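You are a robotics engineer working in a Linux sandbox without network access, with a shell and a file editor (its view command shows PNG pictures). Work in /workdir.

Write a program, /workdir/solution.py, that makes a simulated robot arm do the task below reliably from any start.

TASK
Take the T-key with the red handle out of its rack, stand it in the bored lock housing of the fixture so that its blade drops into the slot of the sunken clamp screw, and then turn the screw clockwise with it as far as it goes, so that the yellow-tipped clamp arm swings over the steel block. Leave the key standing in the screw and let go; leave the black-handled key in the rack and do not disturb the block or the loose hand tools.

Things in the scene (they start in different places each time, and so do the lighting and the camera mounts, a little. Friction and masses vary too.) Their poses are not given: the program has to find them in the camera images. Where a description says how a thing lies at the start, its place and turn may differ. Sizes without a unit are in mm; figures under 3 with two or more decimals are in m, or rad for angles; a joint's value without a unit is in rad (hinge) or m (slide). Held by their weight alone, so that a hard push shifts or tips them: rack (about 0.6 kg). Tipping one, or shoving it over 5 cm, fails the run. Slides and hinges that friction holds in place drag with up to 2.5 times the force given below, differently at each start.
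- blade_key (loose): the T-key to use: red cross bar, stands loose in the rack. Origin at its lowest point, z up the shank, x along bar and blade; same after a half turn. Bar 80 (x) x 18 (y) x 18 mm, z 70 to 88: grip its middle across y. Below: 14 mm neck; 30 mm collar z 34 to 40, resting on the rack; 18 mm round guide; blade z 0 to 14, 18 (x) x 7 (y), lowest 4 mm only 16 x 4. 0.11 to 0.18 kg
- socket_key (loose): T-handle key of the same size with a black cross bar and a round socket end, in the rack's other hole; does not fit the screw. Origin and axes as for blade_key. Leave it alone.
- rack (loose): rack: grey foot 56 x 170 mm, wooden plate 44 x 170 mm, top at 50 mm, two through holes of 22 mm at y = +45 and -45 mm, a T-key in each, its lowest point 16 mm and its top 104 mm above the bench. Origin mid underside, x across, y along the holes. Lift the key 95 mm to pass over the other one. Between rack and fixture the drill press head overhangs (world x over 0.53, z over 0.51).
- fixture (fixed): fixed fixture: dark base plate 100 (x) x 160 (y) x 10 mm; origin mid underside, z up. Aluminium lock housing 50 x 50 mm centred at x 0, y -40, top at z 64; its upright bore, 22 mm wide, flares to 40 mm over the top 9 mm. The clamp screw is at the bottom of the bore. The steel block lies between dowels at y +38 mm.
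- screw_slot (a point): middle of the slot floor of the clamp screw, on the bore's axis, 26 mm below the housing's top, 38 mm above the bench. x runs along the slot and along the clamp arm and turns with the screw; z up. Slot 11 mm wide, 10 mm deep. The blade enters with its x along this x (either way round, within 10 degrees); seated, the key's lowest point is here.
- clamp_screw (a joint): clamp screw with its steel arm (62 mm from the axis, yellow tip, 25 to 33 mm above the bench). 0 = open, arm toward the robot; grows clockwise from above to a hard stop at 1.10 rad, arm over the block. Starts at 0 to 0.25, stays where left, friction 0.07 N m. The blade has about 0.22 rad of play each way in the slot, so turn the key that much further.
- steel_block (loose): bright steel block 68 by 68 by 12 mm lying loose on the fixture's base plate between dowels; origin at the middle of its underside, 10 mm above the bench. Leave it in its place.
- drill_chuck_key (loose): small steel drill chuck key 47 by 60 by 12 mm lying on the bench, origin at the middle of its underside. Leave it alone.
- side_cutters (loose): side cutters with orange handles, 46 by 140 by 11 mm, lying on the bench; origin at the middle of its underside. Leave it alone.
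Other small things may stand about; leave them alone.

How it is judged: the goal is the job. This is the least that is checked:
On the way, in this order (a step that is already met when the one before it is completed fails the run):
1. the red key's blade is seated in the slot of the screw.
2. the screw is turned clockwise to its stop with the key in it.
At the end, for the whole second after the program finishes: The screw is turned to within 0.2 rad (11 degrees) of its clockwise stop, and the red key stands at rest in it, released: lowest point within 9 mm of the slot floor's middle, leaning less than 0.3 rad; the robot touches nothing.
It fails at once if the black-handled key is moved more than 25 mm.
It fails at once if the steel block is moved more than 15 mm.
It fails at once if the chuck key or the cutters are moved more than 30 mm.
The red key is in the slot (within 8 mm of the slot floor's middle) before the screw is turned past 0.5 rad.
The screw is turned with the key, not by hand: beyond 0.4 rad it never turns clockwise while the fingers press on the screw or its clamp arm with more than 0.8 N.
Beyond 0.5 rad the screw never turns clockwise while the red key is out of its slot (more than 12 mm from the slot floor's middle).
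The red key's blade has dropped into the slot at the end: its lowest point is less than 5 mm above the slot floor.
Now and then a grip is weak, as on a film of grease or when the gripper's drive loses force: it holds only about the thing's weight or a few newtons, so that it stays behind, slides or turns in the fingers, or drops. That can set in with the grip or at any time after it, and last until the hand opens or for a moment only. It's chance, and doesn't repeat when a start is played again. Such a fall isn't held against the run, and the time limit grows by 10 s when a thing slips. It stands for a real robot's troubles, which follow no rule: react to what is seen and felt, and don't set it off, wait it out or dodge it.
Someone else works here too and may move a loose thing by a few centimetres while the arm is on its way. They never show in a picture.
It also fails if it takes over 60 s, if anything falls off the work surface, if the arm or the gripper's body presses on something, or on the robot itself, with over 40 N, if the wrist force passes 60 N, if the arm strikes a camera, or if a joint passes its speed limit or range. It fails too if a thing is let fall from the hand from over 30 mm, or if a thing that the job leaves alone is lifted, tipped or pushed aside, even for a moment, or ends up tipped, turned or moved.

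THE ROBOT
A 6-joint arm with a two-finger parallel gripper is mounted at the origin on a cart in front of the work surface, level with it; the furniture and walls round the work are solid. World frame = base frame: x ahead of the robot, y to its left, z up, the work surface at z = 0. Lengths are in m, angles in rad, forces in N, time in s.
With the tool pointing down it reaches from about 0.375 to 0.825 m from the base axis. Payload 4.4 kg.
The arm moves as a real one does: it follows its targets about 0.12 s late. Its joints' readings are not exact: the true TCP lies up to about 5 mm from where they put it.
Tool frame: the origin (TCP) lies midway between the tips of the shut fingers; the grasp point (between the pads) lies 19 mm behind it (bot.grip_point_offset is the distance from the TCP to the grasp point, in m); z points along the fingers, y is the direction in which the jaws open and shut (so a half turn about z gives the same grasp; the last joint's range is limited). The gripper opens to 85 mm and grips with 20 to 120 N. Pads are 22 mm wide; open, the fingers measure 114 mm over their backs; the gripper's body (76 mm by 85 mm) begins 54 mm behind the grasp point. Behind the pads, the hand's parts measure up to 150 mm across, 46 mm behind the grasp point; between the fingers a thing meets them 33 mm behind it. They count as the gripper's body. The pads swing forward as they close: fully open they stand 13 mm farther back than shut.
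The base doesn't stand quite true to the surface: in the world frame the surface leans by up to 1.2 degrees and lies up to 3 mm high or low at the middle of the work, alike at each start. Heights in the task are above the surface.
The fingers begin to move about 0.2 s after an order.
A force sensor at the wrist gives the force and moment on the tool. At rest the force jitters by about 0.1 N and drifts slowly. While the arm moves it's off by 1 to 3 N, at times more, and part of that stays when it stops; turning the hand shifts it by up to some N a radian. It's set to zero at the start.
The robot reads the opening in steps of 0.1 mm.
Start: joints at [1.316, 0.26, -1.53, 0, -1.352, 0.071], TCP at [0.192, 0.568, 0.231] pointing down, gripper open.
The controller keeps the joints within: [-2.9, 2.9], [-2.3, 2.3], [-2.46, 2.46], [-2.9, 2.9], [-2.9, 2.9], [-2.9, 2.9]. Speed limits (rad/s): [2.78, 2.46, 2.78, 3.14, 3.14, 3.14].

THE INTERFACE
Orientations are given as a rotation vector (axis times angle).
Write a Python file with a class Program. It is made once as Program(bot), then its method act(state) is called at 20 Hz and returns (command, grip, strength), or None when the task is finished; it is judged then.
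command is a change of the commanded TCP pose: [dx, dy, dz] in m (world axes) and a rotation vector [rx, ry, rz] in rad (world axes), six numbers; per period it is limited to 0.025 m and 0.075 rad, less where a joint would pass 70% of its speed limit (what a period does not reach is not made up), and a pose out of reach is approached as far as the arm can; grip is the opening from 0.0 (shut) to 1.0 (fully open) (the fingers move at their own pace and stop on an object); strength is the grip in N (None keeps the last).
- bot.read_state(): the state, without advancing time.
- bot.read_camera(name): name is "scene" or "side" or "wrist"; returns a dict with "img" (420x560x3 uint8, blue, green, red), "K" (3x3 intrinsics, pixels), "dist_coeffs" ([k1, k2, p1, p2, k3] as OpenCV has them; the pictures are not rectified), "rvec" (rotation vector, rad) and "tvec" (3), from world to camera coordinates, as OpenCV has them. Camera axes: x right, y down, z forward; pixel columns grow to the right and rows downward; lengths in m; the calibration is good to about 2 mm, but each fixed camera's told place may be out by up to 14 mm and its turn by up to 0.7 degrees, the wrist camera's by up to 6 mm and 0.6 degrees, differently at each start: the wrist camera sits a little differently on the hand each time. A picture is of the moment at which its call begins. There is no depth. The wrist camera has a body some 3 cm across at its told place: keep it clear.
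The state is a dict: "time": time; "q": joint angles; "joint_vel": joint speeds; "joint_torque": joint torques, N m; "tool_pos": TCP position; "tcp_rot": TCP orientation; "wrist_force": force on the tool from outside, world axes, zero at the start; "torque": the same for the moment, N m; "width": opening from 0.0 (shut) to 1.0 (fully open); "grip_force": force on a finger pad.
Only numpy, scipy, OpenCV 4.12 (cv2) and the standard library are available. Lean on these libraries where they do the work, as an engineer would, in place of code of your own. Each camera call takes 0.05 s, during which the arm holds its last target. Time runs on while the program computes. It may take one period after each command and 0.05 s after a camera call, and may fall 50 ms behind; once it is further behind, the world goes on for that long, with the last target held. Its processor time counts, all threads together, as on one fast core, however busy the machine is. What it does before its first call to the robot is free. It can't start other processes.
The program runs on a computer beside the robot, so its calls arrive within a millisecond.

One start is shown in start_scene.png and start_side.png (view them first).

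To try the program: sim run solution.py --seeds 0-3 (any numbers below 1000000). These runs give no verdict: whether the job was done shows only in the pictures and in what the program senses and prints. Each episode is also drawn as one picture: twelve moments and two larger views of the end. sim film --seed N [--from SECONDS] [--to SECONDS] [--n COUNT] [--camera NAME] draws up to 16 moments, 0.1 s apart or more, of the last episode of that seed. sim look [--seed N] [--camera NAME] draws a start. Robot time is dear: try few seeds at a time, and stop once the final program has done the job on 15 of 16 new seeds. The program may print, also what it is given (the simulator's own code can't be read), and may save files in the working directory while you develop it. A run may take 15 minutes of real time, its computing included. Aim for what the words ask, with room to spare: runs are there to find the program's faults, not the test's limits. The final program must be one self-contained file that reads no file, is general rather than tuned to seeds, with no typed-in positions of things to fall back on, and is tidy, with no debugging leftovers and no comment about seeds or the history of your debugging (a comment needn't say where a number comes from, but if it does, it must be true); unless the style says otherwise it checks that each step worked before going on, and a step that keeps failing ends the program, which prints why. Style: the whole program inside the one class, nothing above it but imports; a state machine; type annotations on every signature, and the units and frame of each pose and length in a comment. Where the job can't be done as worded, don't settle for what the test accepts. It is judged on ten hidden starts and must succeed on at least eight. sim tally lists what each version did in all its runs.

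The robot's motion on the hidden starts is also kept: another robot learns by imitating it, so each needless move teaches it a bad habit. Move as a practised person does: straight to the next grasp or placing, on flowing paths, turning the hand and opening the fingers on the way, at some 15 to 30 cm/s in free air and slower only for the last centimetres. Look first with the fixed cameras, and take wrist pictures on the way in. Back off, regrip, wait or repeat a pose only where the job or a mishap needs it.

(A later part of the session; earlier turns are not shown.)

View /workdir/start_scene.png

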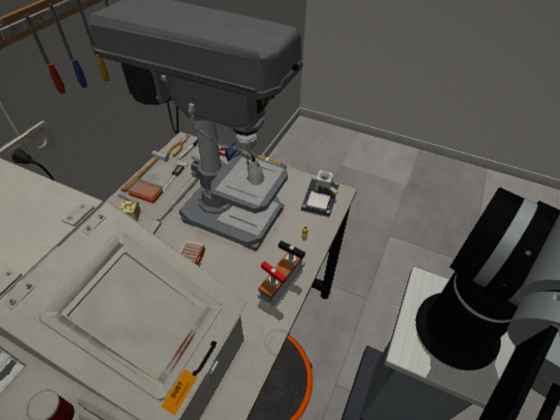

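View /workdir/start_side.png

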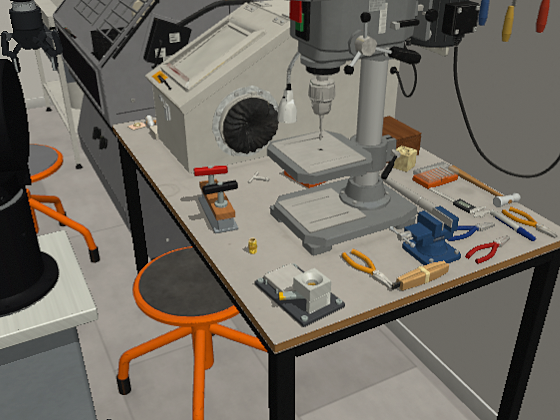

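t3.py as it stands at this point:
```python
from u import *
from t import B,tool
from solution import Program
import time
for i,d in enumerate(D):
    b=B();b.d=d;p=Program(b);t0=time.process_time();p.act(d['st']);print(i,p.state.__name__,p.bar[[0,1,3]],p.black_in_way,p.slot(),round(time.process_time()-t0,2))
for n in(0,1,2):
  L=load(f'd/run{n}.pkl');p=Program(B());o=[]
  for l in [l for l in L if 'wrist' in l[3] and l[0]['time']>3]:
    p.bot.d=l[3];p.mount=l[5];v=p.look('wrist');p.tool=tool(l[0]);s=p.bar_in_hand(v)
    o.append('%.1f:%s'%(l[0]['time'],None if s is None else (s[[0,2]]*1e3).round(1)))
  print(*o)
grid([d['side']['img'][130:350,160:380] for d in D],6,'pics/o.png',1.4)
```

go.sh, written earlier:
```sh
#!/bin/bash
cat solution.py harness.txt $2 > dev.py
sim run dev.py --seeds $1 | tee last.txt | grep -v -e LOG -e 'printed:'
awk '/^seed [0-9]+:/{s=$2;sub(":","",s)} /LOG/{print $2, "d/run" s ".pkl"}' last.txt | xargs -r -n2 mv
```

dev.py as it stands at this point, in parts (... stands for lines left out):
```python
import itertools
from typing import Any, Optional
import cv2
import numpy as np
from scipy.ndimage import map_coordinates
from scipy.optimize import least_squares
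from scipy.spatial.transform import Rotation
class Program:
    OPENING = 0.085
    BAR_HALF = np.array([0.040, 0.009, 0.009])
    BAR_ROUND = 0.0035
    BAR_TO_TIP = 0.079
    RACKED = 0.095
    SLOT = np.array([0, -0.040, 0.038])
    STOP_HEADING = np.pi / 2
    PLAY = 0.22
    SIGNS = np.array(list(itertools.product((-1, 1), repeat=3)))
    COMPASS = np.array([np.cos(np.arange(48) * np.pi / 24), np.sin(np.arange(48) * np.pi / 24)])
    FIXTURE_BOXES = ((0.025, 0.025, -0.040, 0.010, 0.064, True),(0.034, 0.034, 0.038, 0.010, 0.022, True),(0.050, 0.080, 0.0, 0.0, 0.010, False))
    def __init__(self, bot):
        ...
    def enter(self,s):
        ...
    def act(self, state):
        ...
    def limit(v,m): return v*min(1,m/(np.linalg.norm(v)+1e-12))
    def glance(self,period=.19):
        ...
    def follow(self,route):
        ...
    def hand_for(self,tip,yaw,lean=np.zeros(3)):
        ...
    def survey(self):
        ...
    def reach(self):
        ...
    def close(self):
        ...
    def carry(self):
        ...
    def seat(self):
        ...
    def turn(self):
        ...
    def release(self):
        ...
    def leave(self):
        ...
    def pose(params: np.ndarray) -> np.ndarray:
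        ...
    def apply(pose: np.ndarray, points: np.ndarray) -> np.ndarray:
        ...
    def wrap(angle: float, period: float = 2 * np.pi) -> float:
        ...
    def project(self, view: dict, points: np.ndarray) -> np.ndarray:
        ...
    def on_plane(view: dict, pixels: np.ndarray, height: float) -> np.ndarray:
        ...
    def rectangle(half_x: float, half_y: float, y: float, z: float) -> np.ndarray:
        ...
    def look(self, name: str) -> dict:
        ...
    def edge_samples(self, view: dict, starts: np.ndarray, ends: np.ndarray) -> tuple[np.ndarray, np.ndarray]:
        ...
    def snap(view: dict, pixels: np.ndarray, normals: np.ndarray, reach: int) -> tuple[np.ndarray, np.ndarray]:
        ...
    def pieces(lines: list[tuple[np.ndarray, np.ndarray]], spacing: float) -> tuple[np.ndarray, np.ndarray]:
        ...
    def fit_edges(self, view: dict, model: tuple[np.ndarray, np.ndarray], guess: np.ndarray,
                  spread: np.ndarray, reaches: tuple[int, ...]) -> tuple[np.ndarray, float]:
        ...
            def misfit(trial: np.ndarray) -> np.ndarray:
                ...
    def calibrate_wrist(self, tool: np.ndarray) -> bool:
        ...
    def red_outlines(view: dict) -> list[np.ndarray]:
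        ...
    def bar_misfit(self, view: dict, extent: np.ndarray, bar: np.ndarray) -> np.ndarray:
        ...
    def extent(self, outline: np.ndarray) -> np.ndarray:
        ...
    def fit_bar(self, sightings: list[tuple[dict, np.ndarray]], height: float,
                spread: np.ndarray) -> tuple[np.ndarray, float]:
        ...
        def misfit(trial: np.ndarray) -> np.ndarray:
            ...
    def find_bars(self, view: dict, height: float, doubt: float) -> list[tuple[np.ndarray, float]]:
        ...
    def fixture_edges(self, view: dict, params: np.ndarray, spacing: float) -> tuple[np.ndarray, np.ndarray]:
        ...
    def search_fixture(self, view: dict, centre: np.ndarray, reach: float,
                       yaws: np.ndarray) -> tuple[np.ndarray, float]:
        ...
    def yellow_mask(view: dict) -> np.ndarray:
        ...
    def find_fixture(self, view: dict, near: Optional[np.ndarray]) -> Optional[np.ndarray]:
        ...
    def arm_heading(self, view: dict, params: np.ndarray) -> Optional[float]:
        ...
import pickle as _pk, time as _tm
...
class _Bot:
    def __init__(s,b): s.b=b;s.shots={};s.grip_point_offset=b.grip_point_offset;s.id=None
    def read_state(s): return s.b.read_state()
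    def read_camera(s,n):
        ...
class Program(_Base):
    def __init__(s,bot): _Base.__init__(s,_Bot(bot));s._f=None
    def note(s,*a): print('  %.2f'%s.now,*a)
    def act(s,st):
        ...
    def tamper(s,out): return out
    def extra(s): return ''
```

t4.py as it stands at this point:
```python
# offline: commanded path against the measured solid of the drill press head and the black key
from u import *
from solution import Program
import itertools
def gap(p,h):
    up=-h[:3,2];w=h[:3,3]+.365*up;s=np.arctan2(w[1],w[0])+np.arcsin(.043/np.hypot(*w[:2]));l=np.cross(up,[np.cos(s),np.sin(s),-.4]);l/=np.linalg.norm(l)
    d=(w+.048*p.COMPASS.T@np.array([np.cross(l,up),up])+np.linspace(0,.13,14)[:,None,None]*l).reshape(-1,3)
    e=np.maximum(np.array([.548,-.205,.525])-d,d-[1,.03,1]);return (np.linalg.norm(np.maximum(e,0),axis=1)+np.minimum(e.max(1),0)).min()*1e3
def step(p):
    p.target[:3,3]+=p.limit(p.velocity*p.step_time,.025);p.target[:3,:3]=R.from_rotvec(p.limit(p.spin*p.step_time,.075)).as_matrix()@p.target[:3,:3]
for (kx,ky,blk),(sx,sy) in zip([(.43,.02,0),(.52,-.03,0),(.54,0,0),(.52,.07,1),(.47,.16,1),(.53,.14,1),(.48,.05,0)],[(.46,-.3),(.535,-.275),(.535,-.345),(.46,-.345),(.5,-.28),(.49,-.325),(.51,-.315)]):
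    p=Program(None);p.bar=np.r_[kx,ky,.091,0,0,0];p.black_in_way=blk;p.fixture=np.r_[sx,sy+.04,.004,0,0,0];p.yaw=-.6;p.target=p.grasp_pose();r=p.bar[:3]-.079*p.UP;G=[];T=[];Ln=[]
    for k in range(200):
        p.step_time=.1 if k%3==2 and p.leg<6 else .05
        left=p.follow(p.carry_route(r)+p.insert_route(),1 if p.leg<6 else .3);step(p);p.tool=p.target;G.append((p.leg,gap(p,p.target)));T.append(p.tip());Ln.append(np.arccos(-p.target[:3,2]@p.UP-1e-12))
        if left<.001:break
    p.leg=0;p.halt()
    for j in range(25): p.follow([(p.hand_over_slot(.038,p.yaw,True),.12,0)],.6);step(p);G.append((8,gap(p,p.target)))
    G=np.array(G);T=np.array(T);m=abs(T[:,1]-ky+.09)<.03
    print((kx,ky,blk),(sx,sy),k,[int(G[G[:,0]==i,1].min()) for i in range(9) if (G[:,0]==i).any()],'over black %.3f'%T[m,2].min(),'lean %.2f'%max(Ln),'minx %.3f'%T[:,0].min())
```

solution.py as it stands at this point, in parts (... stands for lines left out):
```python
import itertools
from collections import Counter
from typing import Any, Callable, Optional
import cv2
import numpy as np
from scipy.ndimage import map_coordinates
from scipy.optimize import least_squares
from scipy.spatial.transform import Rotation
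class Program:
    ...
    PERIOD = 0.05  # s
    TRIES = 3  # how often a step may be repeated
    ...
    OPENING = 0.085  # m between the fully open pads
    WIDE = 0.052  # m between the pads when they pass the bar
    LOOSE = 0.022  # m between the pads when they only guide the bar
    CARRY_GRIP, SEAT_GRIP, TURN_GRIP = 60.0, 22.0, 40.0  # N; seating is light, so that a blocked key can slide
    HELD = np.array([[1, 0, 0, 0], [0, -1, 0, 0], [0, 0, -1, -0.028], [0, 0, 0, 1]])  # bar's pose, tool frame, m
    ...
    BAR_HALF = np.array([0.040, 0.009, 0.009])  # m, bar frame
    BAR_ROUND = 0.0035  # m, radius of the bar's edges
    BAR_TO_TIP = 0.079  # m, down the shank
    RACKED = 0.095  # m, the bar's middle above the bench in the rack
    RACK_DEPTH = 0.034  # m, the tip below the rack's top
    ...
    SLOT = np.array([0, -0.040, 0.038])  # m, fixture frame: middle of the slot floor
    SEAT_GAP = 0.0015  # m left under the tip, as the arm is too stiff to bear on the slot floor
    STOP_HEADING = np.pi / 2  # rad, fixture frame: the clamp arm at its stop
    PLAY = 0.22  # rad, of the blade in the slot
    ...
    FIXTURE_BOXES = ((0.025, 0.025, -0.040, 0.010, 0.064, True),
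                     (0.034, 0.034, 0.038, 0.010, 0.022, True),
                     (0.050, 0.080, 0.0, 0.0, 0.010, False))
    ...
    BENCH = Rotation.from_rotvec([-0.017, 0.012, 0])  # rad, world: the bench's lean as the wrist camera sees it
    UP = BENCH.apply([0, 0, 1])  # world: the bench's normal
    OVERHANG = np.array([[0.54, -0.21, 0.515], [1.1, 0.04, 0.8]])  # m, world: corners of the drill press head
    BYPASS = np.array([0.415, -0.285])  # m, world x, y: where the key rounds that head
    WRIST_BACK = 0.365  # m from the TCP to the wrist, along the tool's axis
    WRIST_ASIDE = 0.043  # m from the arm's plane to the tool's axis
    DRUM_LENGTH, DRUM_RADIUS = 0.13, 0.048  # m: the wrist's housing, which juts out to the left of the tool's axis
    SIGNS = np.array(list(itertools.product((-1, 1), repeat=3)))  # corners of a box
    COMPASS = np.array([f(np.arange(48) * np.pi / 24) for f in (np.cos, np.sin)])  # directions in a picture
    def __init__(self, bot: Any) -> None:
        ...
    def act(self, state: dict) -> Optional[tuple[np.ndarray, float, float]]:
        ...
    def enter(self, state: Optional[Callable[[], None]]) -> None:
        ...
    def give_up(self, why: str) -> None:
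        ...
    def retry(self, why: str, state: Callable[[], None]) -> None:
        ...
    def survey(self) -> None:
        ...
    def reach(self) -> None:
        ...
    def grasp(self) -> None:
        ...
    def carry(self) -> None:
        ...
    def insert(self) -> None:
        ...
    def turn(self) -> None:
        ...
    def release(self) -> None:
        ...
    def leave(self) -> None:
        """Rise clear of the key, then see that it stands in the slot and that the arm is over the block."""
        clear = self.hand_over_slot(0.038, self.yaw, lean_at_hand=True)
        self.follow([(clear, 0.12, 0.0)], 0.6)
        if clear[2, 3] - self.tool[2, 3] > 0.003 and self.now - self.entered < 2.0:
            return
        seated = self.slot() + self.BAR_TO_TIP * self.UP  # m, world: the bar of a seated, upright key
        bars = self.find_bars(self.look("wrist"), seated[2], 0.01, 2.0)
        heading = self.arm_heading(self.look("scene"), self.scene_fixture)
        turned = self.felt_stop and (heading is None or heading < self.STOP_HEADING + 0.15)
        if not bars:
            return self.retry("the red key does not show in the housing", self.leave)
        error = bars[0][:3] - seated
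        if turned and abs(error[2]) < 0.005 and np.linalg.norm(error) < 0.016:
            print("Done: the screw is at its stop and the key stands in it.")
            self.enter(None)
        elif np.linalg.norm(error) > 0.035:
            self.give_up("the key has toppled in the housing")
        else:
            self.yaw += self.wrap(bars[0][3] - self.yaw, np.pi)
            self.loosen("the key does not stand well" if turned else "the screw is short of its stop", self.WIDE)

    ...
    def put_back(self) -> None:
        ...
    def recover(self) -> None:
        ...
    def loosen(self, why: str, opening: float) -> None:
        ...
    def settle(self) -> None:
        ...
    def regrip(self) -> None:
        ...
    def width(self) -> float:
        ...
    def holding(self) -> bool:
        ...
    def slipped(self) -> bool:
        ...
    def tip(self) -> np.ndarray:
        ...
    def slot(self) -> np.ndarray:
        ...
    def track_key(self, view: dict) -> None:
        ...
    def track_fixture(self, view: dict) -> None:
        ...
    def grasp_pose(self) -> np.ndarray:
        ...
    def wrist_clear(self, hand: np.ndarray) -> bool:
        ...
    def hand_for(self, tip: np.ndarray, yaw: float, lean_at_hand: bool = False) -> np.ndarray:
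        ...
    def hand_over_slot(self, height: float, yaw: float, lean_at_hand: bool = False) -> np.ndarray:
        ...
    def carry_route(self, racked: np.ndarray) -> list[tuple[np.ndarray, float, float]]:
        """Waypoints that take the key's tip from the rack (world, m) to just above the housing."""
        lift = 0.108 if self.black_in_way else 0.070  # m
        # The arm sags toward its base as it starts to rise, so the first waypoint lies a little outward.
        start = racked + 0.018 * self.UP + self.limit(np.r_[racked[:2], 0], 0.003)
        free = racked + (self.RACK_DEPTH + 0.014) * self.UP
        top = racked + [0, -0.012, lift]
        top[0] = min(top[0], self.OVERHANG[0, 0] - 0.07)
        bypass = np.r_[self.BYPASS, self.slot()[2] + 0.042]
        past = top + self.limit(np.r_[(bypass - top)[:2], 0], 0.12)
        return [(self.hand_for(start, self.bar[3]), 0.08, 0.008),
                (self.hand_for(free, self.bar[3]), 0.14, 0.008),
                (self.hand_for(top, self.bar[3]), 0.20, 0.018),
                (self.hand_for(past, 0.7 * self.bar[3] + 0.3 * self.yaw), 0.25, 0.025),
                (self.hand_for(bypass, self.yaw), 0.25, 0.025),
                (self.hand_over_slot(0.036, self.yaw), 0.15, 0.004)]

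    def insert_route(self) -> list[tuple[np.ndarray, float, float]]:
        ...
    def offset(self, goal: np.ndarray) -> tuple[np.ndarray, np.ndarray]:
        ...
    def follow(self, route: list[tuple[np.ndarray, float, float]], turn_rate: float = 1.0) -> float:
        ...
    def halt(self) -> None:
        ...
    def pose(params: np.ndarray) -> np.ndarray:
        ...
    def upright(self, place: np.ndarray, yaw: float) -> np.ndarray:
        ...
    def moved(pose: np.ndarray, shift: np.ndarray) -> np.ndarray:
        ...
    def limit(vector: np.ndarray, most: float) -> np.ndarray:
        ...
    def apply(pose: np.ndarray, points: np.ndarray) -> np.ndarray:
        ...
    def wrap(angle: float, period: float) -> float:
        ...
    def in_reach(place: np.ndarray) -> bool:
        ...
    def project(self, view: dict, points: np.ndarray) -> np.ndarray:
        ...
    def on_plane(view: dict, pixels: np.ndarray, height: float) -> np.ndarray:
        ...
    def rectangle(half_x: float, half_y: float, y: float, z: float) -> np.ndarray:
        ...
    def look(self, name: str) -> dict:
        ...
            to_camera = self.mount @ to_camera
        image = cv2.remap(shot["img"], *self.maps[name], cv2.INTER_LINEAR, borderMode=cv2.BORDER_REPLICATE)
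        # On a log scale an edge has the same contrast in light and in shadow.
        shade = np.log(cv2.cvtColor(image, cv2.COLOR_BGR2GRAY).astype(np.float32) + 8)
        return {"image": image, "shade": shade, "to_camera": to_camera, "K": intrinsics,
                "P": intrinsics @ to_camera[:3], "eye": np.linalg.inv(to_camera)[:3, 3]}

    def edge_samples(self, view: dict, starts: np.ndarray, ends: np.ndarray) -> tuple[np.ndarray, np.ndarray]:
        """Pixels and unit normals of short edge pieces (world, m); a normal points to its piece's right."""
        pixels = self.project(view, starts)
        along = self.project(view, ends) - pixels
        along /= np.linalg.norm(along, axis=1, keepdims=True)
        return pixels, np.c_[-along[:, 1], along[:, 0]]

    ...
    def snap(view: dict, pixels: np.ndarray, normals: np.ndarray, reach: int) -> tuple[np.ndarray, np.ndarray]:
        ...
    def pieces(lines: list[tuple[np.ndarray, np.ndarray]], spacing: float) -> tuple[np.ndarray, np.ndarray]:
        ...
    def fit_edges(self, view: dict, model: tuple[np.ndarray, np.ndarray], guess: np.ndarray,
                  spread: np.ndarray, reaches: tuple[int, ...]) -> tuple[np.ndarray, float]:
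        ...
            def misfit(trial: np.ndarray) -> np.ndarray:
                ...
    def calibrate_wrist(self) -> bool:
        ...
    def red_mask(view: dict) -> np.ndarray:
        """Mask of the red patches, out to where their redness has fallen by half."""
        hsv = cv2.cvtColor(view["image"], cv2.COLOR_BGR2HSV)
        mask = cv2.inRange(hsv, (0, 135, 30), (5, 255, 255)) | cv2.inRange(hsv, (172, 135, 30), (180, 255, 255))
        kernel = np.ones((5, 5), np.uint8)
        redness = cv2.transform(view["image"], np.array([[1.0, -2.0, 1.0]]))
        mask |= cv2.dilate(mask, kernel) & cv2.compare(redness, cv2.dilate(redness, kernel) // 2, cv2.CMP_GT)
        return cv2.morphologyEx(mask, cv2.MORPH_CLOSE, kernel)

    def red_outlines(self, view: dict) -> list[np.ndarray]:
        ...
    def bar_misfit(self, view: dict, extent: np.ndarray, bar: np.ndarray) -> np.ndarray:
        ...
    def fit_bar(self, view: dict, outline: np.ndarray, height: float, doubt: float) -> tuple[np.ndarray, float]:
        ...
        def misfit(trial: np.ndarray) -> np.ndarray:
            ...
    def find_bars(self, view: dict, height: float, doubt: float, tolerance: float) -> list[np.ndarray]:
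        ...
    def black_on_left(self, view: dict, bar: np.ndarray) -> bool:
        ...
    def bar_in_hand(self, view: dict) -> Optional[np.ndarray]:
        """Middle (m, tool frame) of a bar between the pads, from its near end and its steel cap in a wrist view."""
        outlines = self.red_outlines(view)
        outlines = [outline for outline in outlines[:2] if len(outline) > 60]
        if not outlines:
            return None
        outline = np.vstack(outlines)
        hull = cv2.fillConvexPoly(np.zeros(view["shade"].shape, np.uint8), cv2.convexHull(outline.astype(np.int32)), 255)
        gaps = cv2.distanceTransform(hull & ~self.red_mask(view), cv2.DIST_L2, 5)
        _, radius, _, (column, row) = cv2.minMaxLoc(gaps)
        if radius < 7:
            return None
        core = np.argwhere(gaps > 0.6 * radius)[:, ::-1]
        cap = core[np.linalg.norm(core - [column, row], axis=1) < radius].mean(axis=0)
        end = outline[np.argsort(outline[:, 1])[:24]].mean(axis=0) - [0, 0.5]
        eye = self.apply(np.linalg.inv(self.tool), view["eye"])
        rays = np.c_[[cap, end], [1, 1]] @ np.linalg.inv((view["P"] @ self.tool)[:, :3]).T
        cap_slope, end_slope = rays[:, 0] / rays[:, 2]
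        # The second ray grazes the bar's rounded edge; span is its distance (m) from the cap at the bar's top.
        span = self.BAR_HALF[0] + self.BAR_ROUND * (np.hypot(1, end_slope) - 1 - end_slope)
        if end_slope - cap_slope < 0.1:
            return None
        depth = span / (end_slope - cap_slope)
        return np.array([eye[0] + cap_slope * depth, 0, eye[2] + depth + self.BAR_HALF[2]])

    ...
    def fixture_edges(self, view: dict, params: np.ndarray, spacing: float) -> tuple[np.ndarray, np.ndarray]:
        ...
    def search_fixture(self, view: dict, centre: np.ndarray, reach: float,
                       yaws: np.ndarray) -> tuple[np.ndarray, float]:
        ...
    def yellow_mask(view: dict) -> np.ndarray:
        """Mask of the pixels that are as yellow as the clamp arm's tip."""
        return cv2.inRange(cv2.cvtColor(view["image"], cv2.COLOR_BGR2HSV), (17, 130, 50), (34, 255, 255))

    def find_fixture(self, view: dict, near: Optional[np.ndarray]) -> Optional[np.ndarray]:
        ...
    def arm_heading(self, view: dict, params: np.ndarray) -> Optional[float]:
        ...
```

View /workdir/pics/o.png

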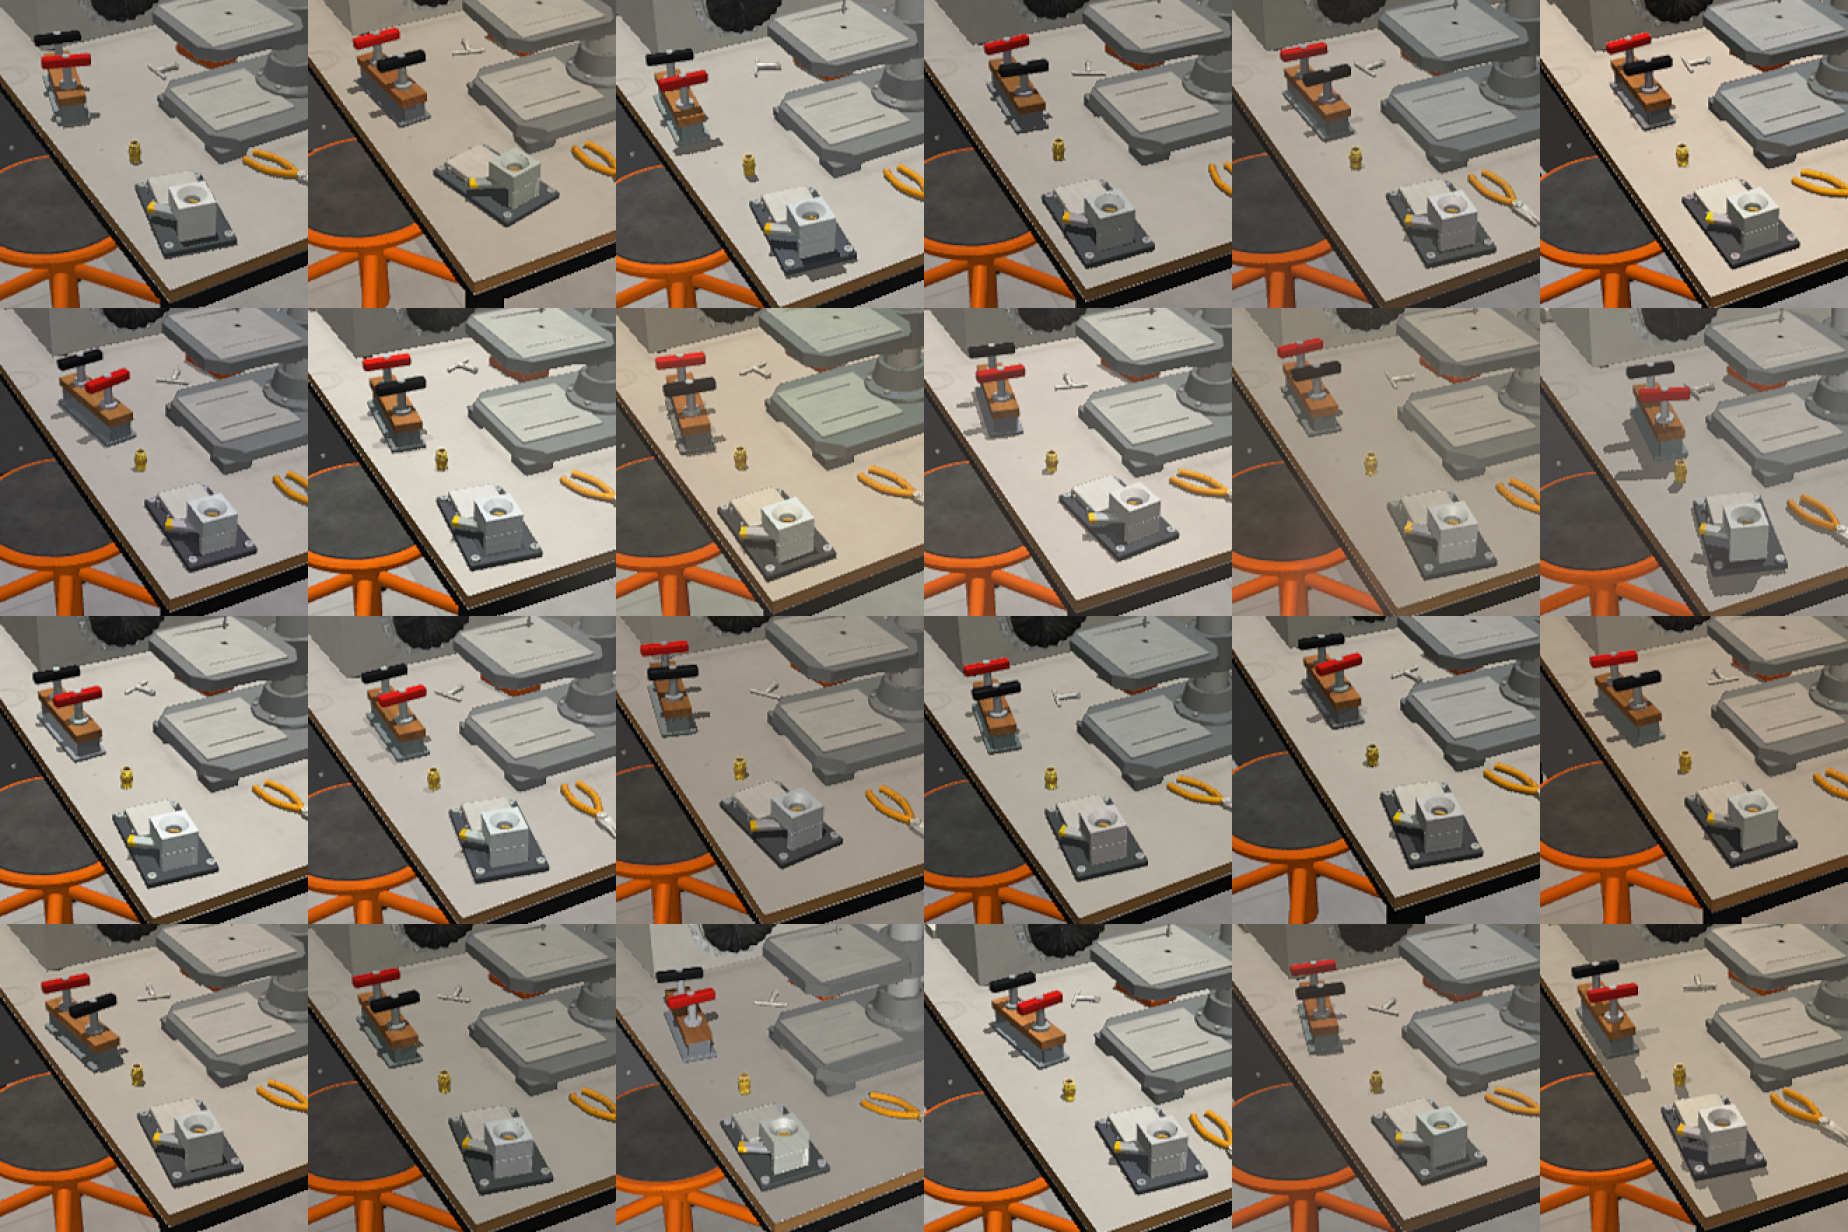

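```bash
cd /workdir; cat > ed.py <<'E'
def edit(*pairs):
    s=open('solution.py').read()
    for a,b in pairs:
        assert s.count(a)==1,(s.count(a),a)
        s=s.replace(a,b)
    open('solution.py','w').write(s)
E
python3 - <<'E'
from ed import edit
edit(('''        # The second ray grazes the bar's rounded edge; span is its distance (m) from the cap at the bar's top.
        span = self.BAR_HALF[0] + self.BAR_ROUND * (np.hypot(1, end_slope) - 1 - end_slope)
''','''        # The second ray grazes the end's lower edge; span is its distance (m) from the cap, level with the cap.
        span = (self.BAR_HALF[0] + self.BAR_ROUND * (np.hypot(1, end_slope) - 1)
                - end_slope * (2 * self.BAR_HALF[2] - self.BAR_ROUND))
'''),
('''        self.follow([(clear, 0.12, 0.0)], 0.6)
''','''        early = self.moved(self.hand_over_slot(0.027, self.yaw, lean_at_hand=True), -0.010 * self.UP)
        self.follow([(early, 0.12, 0.004), (clear, 0.12, 0.0)], 0.5)
'''),
('''        past = top +''','''        bypass[1] = min(bypass[1], self.slot()[1] + 0.03)
        hover = self.hand_over_slot(0.036, self.yaw)
        leaning = self.moved(hover, np.r_[(bypass - self.slot())[:2] * 0.4, 0.003])
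        past = top +'''),
('''                (self.hand_over_slot(0.036, self.yaw), 0.15, 0.004)]''','''                (leaning, 0.18, 0.012),
                (hover, 0.15, 0.004)]'''),
('''    def edge_samples(''','''    def glance(self) -> Optional[dict]:
        """A wrist view if one is due; the next command then also covers the time that the picture takes."""
        if self.now - self.looked < 0.19:
            return None
        self.looked = self.now
        self.step_time += self.PERIOD
        return self.look("wrist")

    def edge_samples('''),
("(0, 135, 30), (5, 255, 255)) | cv2.inRange(hsv, (172, 135, 30)","(0, 110, 30), (5, 255, 255)) | cv2.inRange(hsv, (172, 110, 30)"),
("(17, 130, 50)","(17, 110, 50)"))
E
sed -i 's/p.leg<6/p.leg<7/g; s/p.follow(\[(p.hand_over_slot(.038,p.yaw,True),.12,0)\],.6)/p.follow([(p.moved(p.hand_over_slot(.027,p.yaw,True),-.01*p.UP),.12,.004),(p.hand_over_slot(.038,p.yaw,True),.12,0)],.5)/; s/G.append((8/G.append((9/; s/range(9)/range(10)/' t4.py; python3 t4.py; OMP_NUM_THREADS=1 python3 t3.py | cut -c1-170 | tail -27
python3 - <<'E'
s=open('harness.txt').read()
s=s.replace("def extra(s): return ''","""def extra(s):
        n=getattr(s.state,'__name__','')
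        if n=='carry': return s.bar[:4],(s.gripped[:3,3]*1e3).round(1),(s.sight_error*1e3).round(1)
        if n=='insert': return s.slot(),len(s.fixes),np.round(s.headings,2)
        if n in('turn','release','settle','regrip'): return ((s.tip()-s.slot())*1e3).round(1),round(s.yaw-s.fixture[3]+np.pi/2+.22,2),(s.sensed['wrist_force']-s.force_zero).round(1),s.sensed['torque'][2].round(2),(s.give*1e3).round(1),s.proud
        if n=='': return [((b[:3]-s.slot()-.079*s.UP)*1e3).round(1) for b in s._b],s._h
        return ''
    def find_bars(s,*a): s._b=_Base.find_bars(s,*a);return s._b
    def arm_heading(s,*a): s._h=_Base.arm_heading(s,*a);return s._h
    _h=None""")
open('harness.txt','w').write(s)
E
./go.sh 0-3
```

```text
(0.43, 0.02, 0) (0.46, -0.3) 50 [91, 78, 72, 62, 31, 28, 13, 10, 13, 10] over black 0.083 lean 0.06 minx 0.416
(0.52, -0.03, 0) (0.535, -0.275) 59 [37, 15, 8, 25, 28, 29, 10, 8, 6, 4] over black 0.083 lean 0.23 minx 0.420
(0.54, 0, 0) (0.535, -0.345) 64 [35, 13, 7, 34, 24, 23, 7, 4, 13, 7] over black 0.083 lean 0.09 minx 0.419
(0.52, 0.07, 1) (0.46, -0.345) 62 [61, 52, 50, 40, 24, 24, 25, 25, 26, 25] over black 0.124 lean 0.00 minx 0.417
(0.47, 0.16, 1) (0.5, -0.28) 67 [158, 155, 145, 55, 29, 34, 8, 6, 9, 8] over black 0.125 lean 0.15 minx 0.418
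(0.53, 0.14, 1) (0.49, -0.325) 68 [120, 115, 115, 44, 27, 17, 9, 6, 7, 7] over black 0.122 lean 0.07 minx 0.417
(0.48, 0.05, 0) (0.51, -0.315) 59 [64, 50, 43, 32, 29, 27, 7, 7, 6, 5] over black 0.083 lean 0.14 minx 0.418
0 reach [ 0.4521  0.0539 -0.3737] False [ 0.4723 -0.3207  0.0345] 0.3
1 reach [0.4774 0.0802 0.0354] True [ 0.5351 -0.2776  0.0296] 0.26
2 reach [ 0.4567  0.0566 -0.1081] False [ 0.4942 -0.3139  0.028 ] 0.22
3 reach [0.4971 0.0818 0.0875] True [ 0.4786 -0.3327  0.033 ] 0.2
4 reach [ 0.491   0.0827 -0.0156] True [ 0.5267 -0.3462  0.0413] 0.19
5 reach [0.508  0.1223 0.0932] True [ 0.5042 -0.3337  0.0388] 0.23
6 reach [0.505  0.0047 0.2373] False [ 0.5104 -0.3269  0.0478] 0.26
7 reach [ 0.4697  0.0806 -0.1137] True [ 0.4715 -0.3218  0.0364] 0.23
8 reach [ 0.4858  0.0493 -0.2651] True [ 0.4706 -0.341   0.0404] 0.24
9 reach [ 0.4622  0.0404 -0.1065] False [ 0.5198 -0.3094  0.0375] 0.22
10 reach [0.4777 0.1499 0.091 ] True [ 0.5081 -0.3277  0.0391] 0.26
11 reach [ 0.511  -0.0172 -0.3626] False [ 0.4976 -0.3198  0.0381] 0.21
12 reach [ 0.4632  0.0137 -0.0215] False [ 0.4698 -0.3165  0.0383] 0.24
13 reach [0.4967 0.0068 0.012 ] False [ 0.4979 -0.3266  0.0418] 0.23
14 reach [ 0.4663  0.1465 -0.1893] True [ 0.5039 -0.2784  0.0288] 0.23
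15 reach [ 0.4824  0.1251 -0.1141] True [ 0.4793 -0.3086  0.0298] 0.24
16 reach [0.5021 0.0354 0.1415] False [ 0.5011 -0.3309  0.0322] 0.23
17 reach [ 0.4623  0.098  -0.1076] True [ 0.5041 -0.3235  0.04  ] 0.25
18 reach [ 0.4546  0.0781 -0.1153] True [ 0.4847 -0.3237  0.0324] 0.25
19 reach [0.4698 0.0982 0.0105] True [ 0.4867 -0.3259  0.0383] 0.32
20 reach [ 0.4709  0.0173 -0.0935] False [ 0.4675 -0.3168  0.0344] 0.27
21 reach [ 0.5015 -0.0043  0.1926] False [ 0.5274 -0.3303  0.0377] 0.25
22 reach [ 0.4849  0.1503 -0.1276] True [ 0.4921 -0.3074  0.0377] 0.24
23 reach [ 0.4314  0.0223 -0.1027] False [ 0.4624 -0.3058  0.0386] 0.22
3.0:[ 5.9 28.5] 3.2:[2.4 5.2] 3.4:[-1.  -8.3] 4.0:[  1.7 -24.3] 4.2:[  1.8 -24.7] 4.4:[  5.8 -15.8] 4.6:[ 1.7 17.2] 4.8:[ 0.3 53.4] 5.0:[-11.  92.] 5.2:[-32.  101.9] 5.4:
3.1:[ 3.8 -4.4] 3.9:[  1.3 -30.6] 4.0:[  1.3 -30.5] 4.2:[  1.7 -31.3] 4.5:[  1.7 -31.2] 4.7:[  2.  -31.5] 4.8:[  1.9 -31.5] 5.0:[  2.  -31.5] 5.2:[  2.4 -32.2] 5.5:[  1.8
3.0:[ 6.3 31.5] 3.2:[4.7 1.6] 4.0:[  1.3 -31. ] 4.2:[  1.3 -30.9] 4.4:[  1.4 -31.1] 4.6:[  1.4 -31. ] 4.8:[  1.5 -31.2] 5.0:[  1.4 -31. ] 5.2:[  1.5 -31.2] 5.4:[  0.8 -30
seed 0: ran (11.92 s, 0.17 s of it while the program computed)
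  peaks (forces smoothed over 0.04 s; joint_speed as a share of its limit): {'wrist_N': 10.6, 'joint_speed': 0.35}
    0.00 reach [0.1919 0.5681 0.2307] w84.9 
    3.33 grasp [0.4596 0.0621 0.0803] w52.0 
    3.77 carry [0.4551 0.0594 0.0626] w17.4 (array([ 0.4556,  0.0596,  0.0907, -0.3494]), array([  0.3,   0. , -28.1]), array([ 1.1,  0. , -3.4]))
    6.28 insert [ 0.4624 -0.3105  0.1332] w17.3 (array([ 0.477 , -0.3169,  0.0416]), 5, array([2.5 , 2.5 , 2.51, 2.51]))
    7.28 turn [ 0.4778 -0.3156  0.096 ] w17.3 (array([0.9, 0.1, 3.5]), 1.15, array([-1.1,  0.8, -0.3]), -0.02, array([0., 0., 0.]), None)
    9.53 release [ 0.4793 -0.3169  0.0954] w17.3 (array([ 1.6, -1.3,  3. ]), -0.17, array([-0.8, -5.1, -7.1]), 0.4, array([ 0.3, -1. ,  0. ]), None)
    10.03 leave [ 0.479  -0.3167  0.0956] w23.1 
    Done: the screw is at its stop and the key stands in it.
    10.53 None [ 0.4807 -0.3166  0.1285] w52.0 ([array([ 0.8, -1.3, -0.6])], 1.5823956828080066)
seed 1: ran (12.24 s, 0.14 s of it while the program computed)
  peaks (forces smoothed over 0.04 s; joint_speed as a share of its limit): {'wrist_N': 26.11, 'joint_speed': 0.35}
    0.00 reach [0.1919 0.5681 0.2307] w84.9 
    3.19 grasp [0.47   0.09   0.0822] w52.0 
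    3.64 carry [0.4681 0.0879 0.0634] w17.4 (array([0.4685, 0.0881, 0.0913, 0.0632]), array([  0.1,   0. , -27.9]), array([ 0.7,  0. , -2.4]))
    6.74 insert [ 0.5005 -0.28    0.1308] w17.3 (array([ 0.5218, -0.2791,  0.0403]), 7, array([2.42, 2.42, 2.42, 2.43, 2.44]))
    7.74 turn [ 0.5209 -0.2775  0.0942] w17.3 (array([-0.1,  0.7,  2.8]), 1.07, array([-1.6, -0.6,  0. ]), -0.0, array([0., 0., 0.]), None)
    9.64 release [ 0.5231 -0.2774  0.0926] w17.3 (array([0.6, 0.7, 1.2]), -0.07, array([ 4.1,  2.7, -0.6]), 0.42, array([-0.1,  0.6,  0. ]), None)
    10.14 leave [ 0.5231 -0.2773  0.0926] w23.1 
    Done: the screw is at its stop and the key stands in it.
    10.84 None [ 0.5246 -0.2761  0.1266] w52.0 ([array([ 1.1,  1.3, -0.5])], 1.588761586513786)
seed 2: stopped at 6.93 s: the force at the wrist passed 60 N (6.93 s, 0.17 s of it while the program computed)
  peaks (forces smoothed over 0.04 s; joint_speed as a share of its limit): {'wrist_N': 71.6, 'joint_speed': 0.25}
    0.00 reach [0.1919 0.5681 0.2307] w84.9 
    3.42 grasp [0.4509 0.0357 0.083 ] w52.0 
    3.87 carry [0.4475 0.0349 0.0632] w17.4 (array([ 0.4485,  0.0357,  0.0918, -0.056 ]), array([  0.6,   0. , -28.6]), array([ 0.9,  0. , -2.9]))
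    6.37 insert [ 0.4685 -0.3202  0.1321] w17.3 (array([ 0.4843, -0.3231,  0.0421]), 4, array([2.64, 2.64]))
    Trying again: the blade missed the slot.
    6.92 settle [ 0.4846 -0.3227  0.1159] w17.3 (array([ 2.8, -0.7, 22.8]), 1.29, array([-13. ,   8.9,  99.2]), 0.04, array([0., 0., 0.]), None)
seed 3: stopped at 7.20 s: the force at the wrist passed 60 N (7.2 s, 0.22 s of it while the program computed)
  peaks (forces smoothed over 0.04 s; joint_speed as a share of its limit): {'wrist_N': 61.6, 'joint_speed': 0.23}
    0.00 reach [0.1919 0.5681 0.2307] w84.9 
    3.32 grasp [0.4912 0.0927 0.0801] w52.0 
    3.77 carry [0.489  0.0904 0.0642] w17.4 (array([0.4892, 0.0905, 0.0919, 0.1128]), array([ -0.1,   0. , -27.7]), array([ 0.9,  0. , -1.7]))
    6.67 insert [ 0.4533 -0.3217  0.1325] w17.3 (array([ 0.4648, -0.3304,  0.0421]), 4, array([2.47, 2.49, 2.61]))
    Trying again: the blade missed the slot.
    7.17 settle [ 0.4689 -0.3313  0.1194] w17.3 (array([ 4. , -2.1, 26.4]), 1.14, array([-3.4,  5. , 54.1]), 0.02, array([0., 0., 0.]), None)
seed 0 drawn, picture: /workdir/pics/film_35_0.png
seed 1 drawn, picture: /workdir/pics/film_35_1.png
seed 2 drawn, picture: /workdir/pics/film_35_2.png
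seed 3 drawn, picture: /workdir/pics/film_35_3.png
4 run
```

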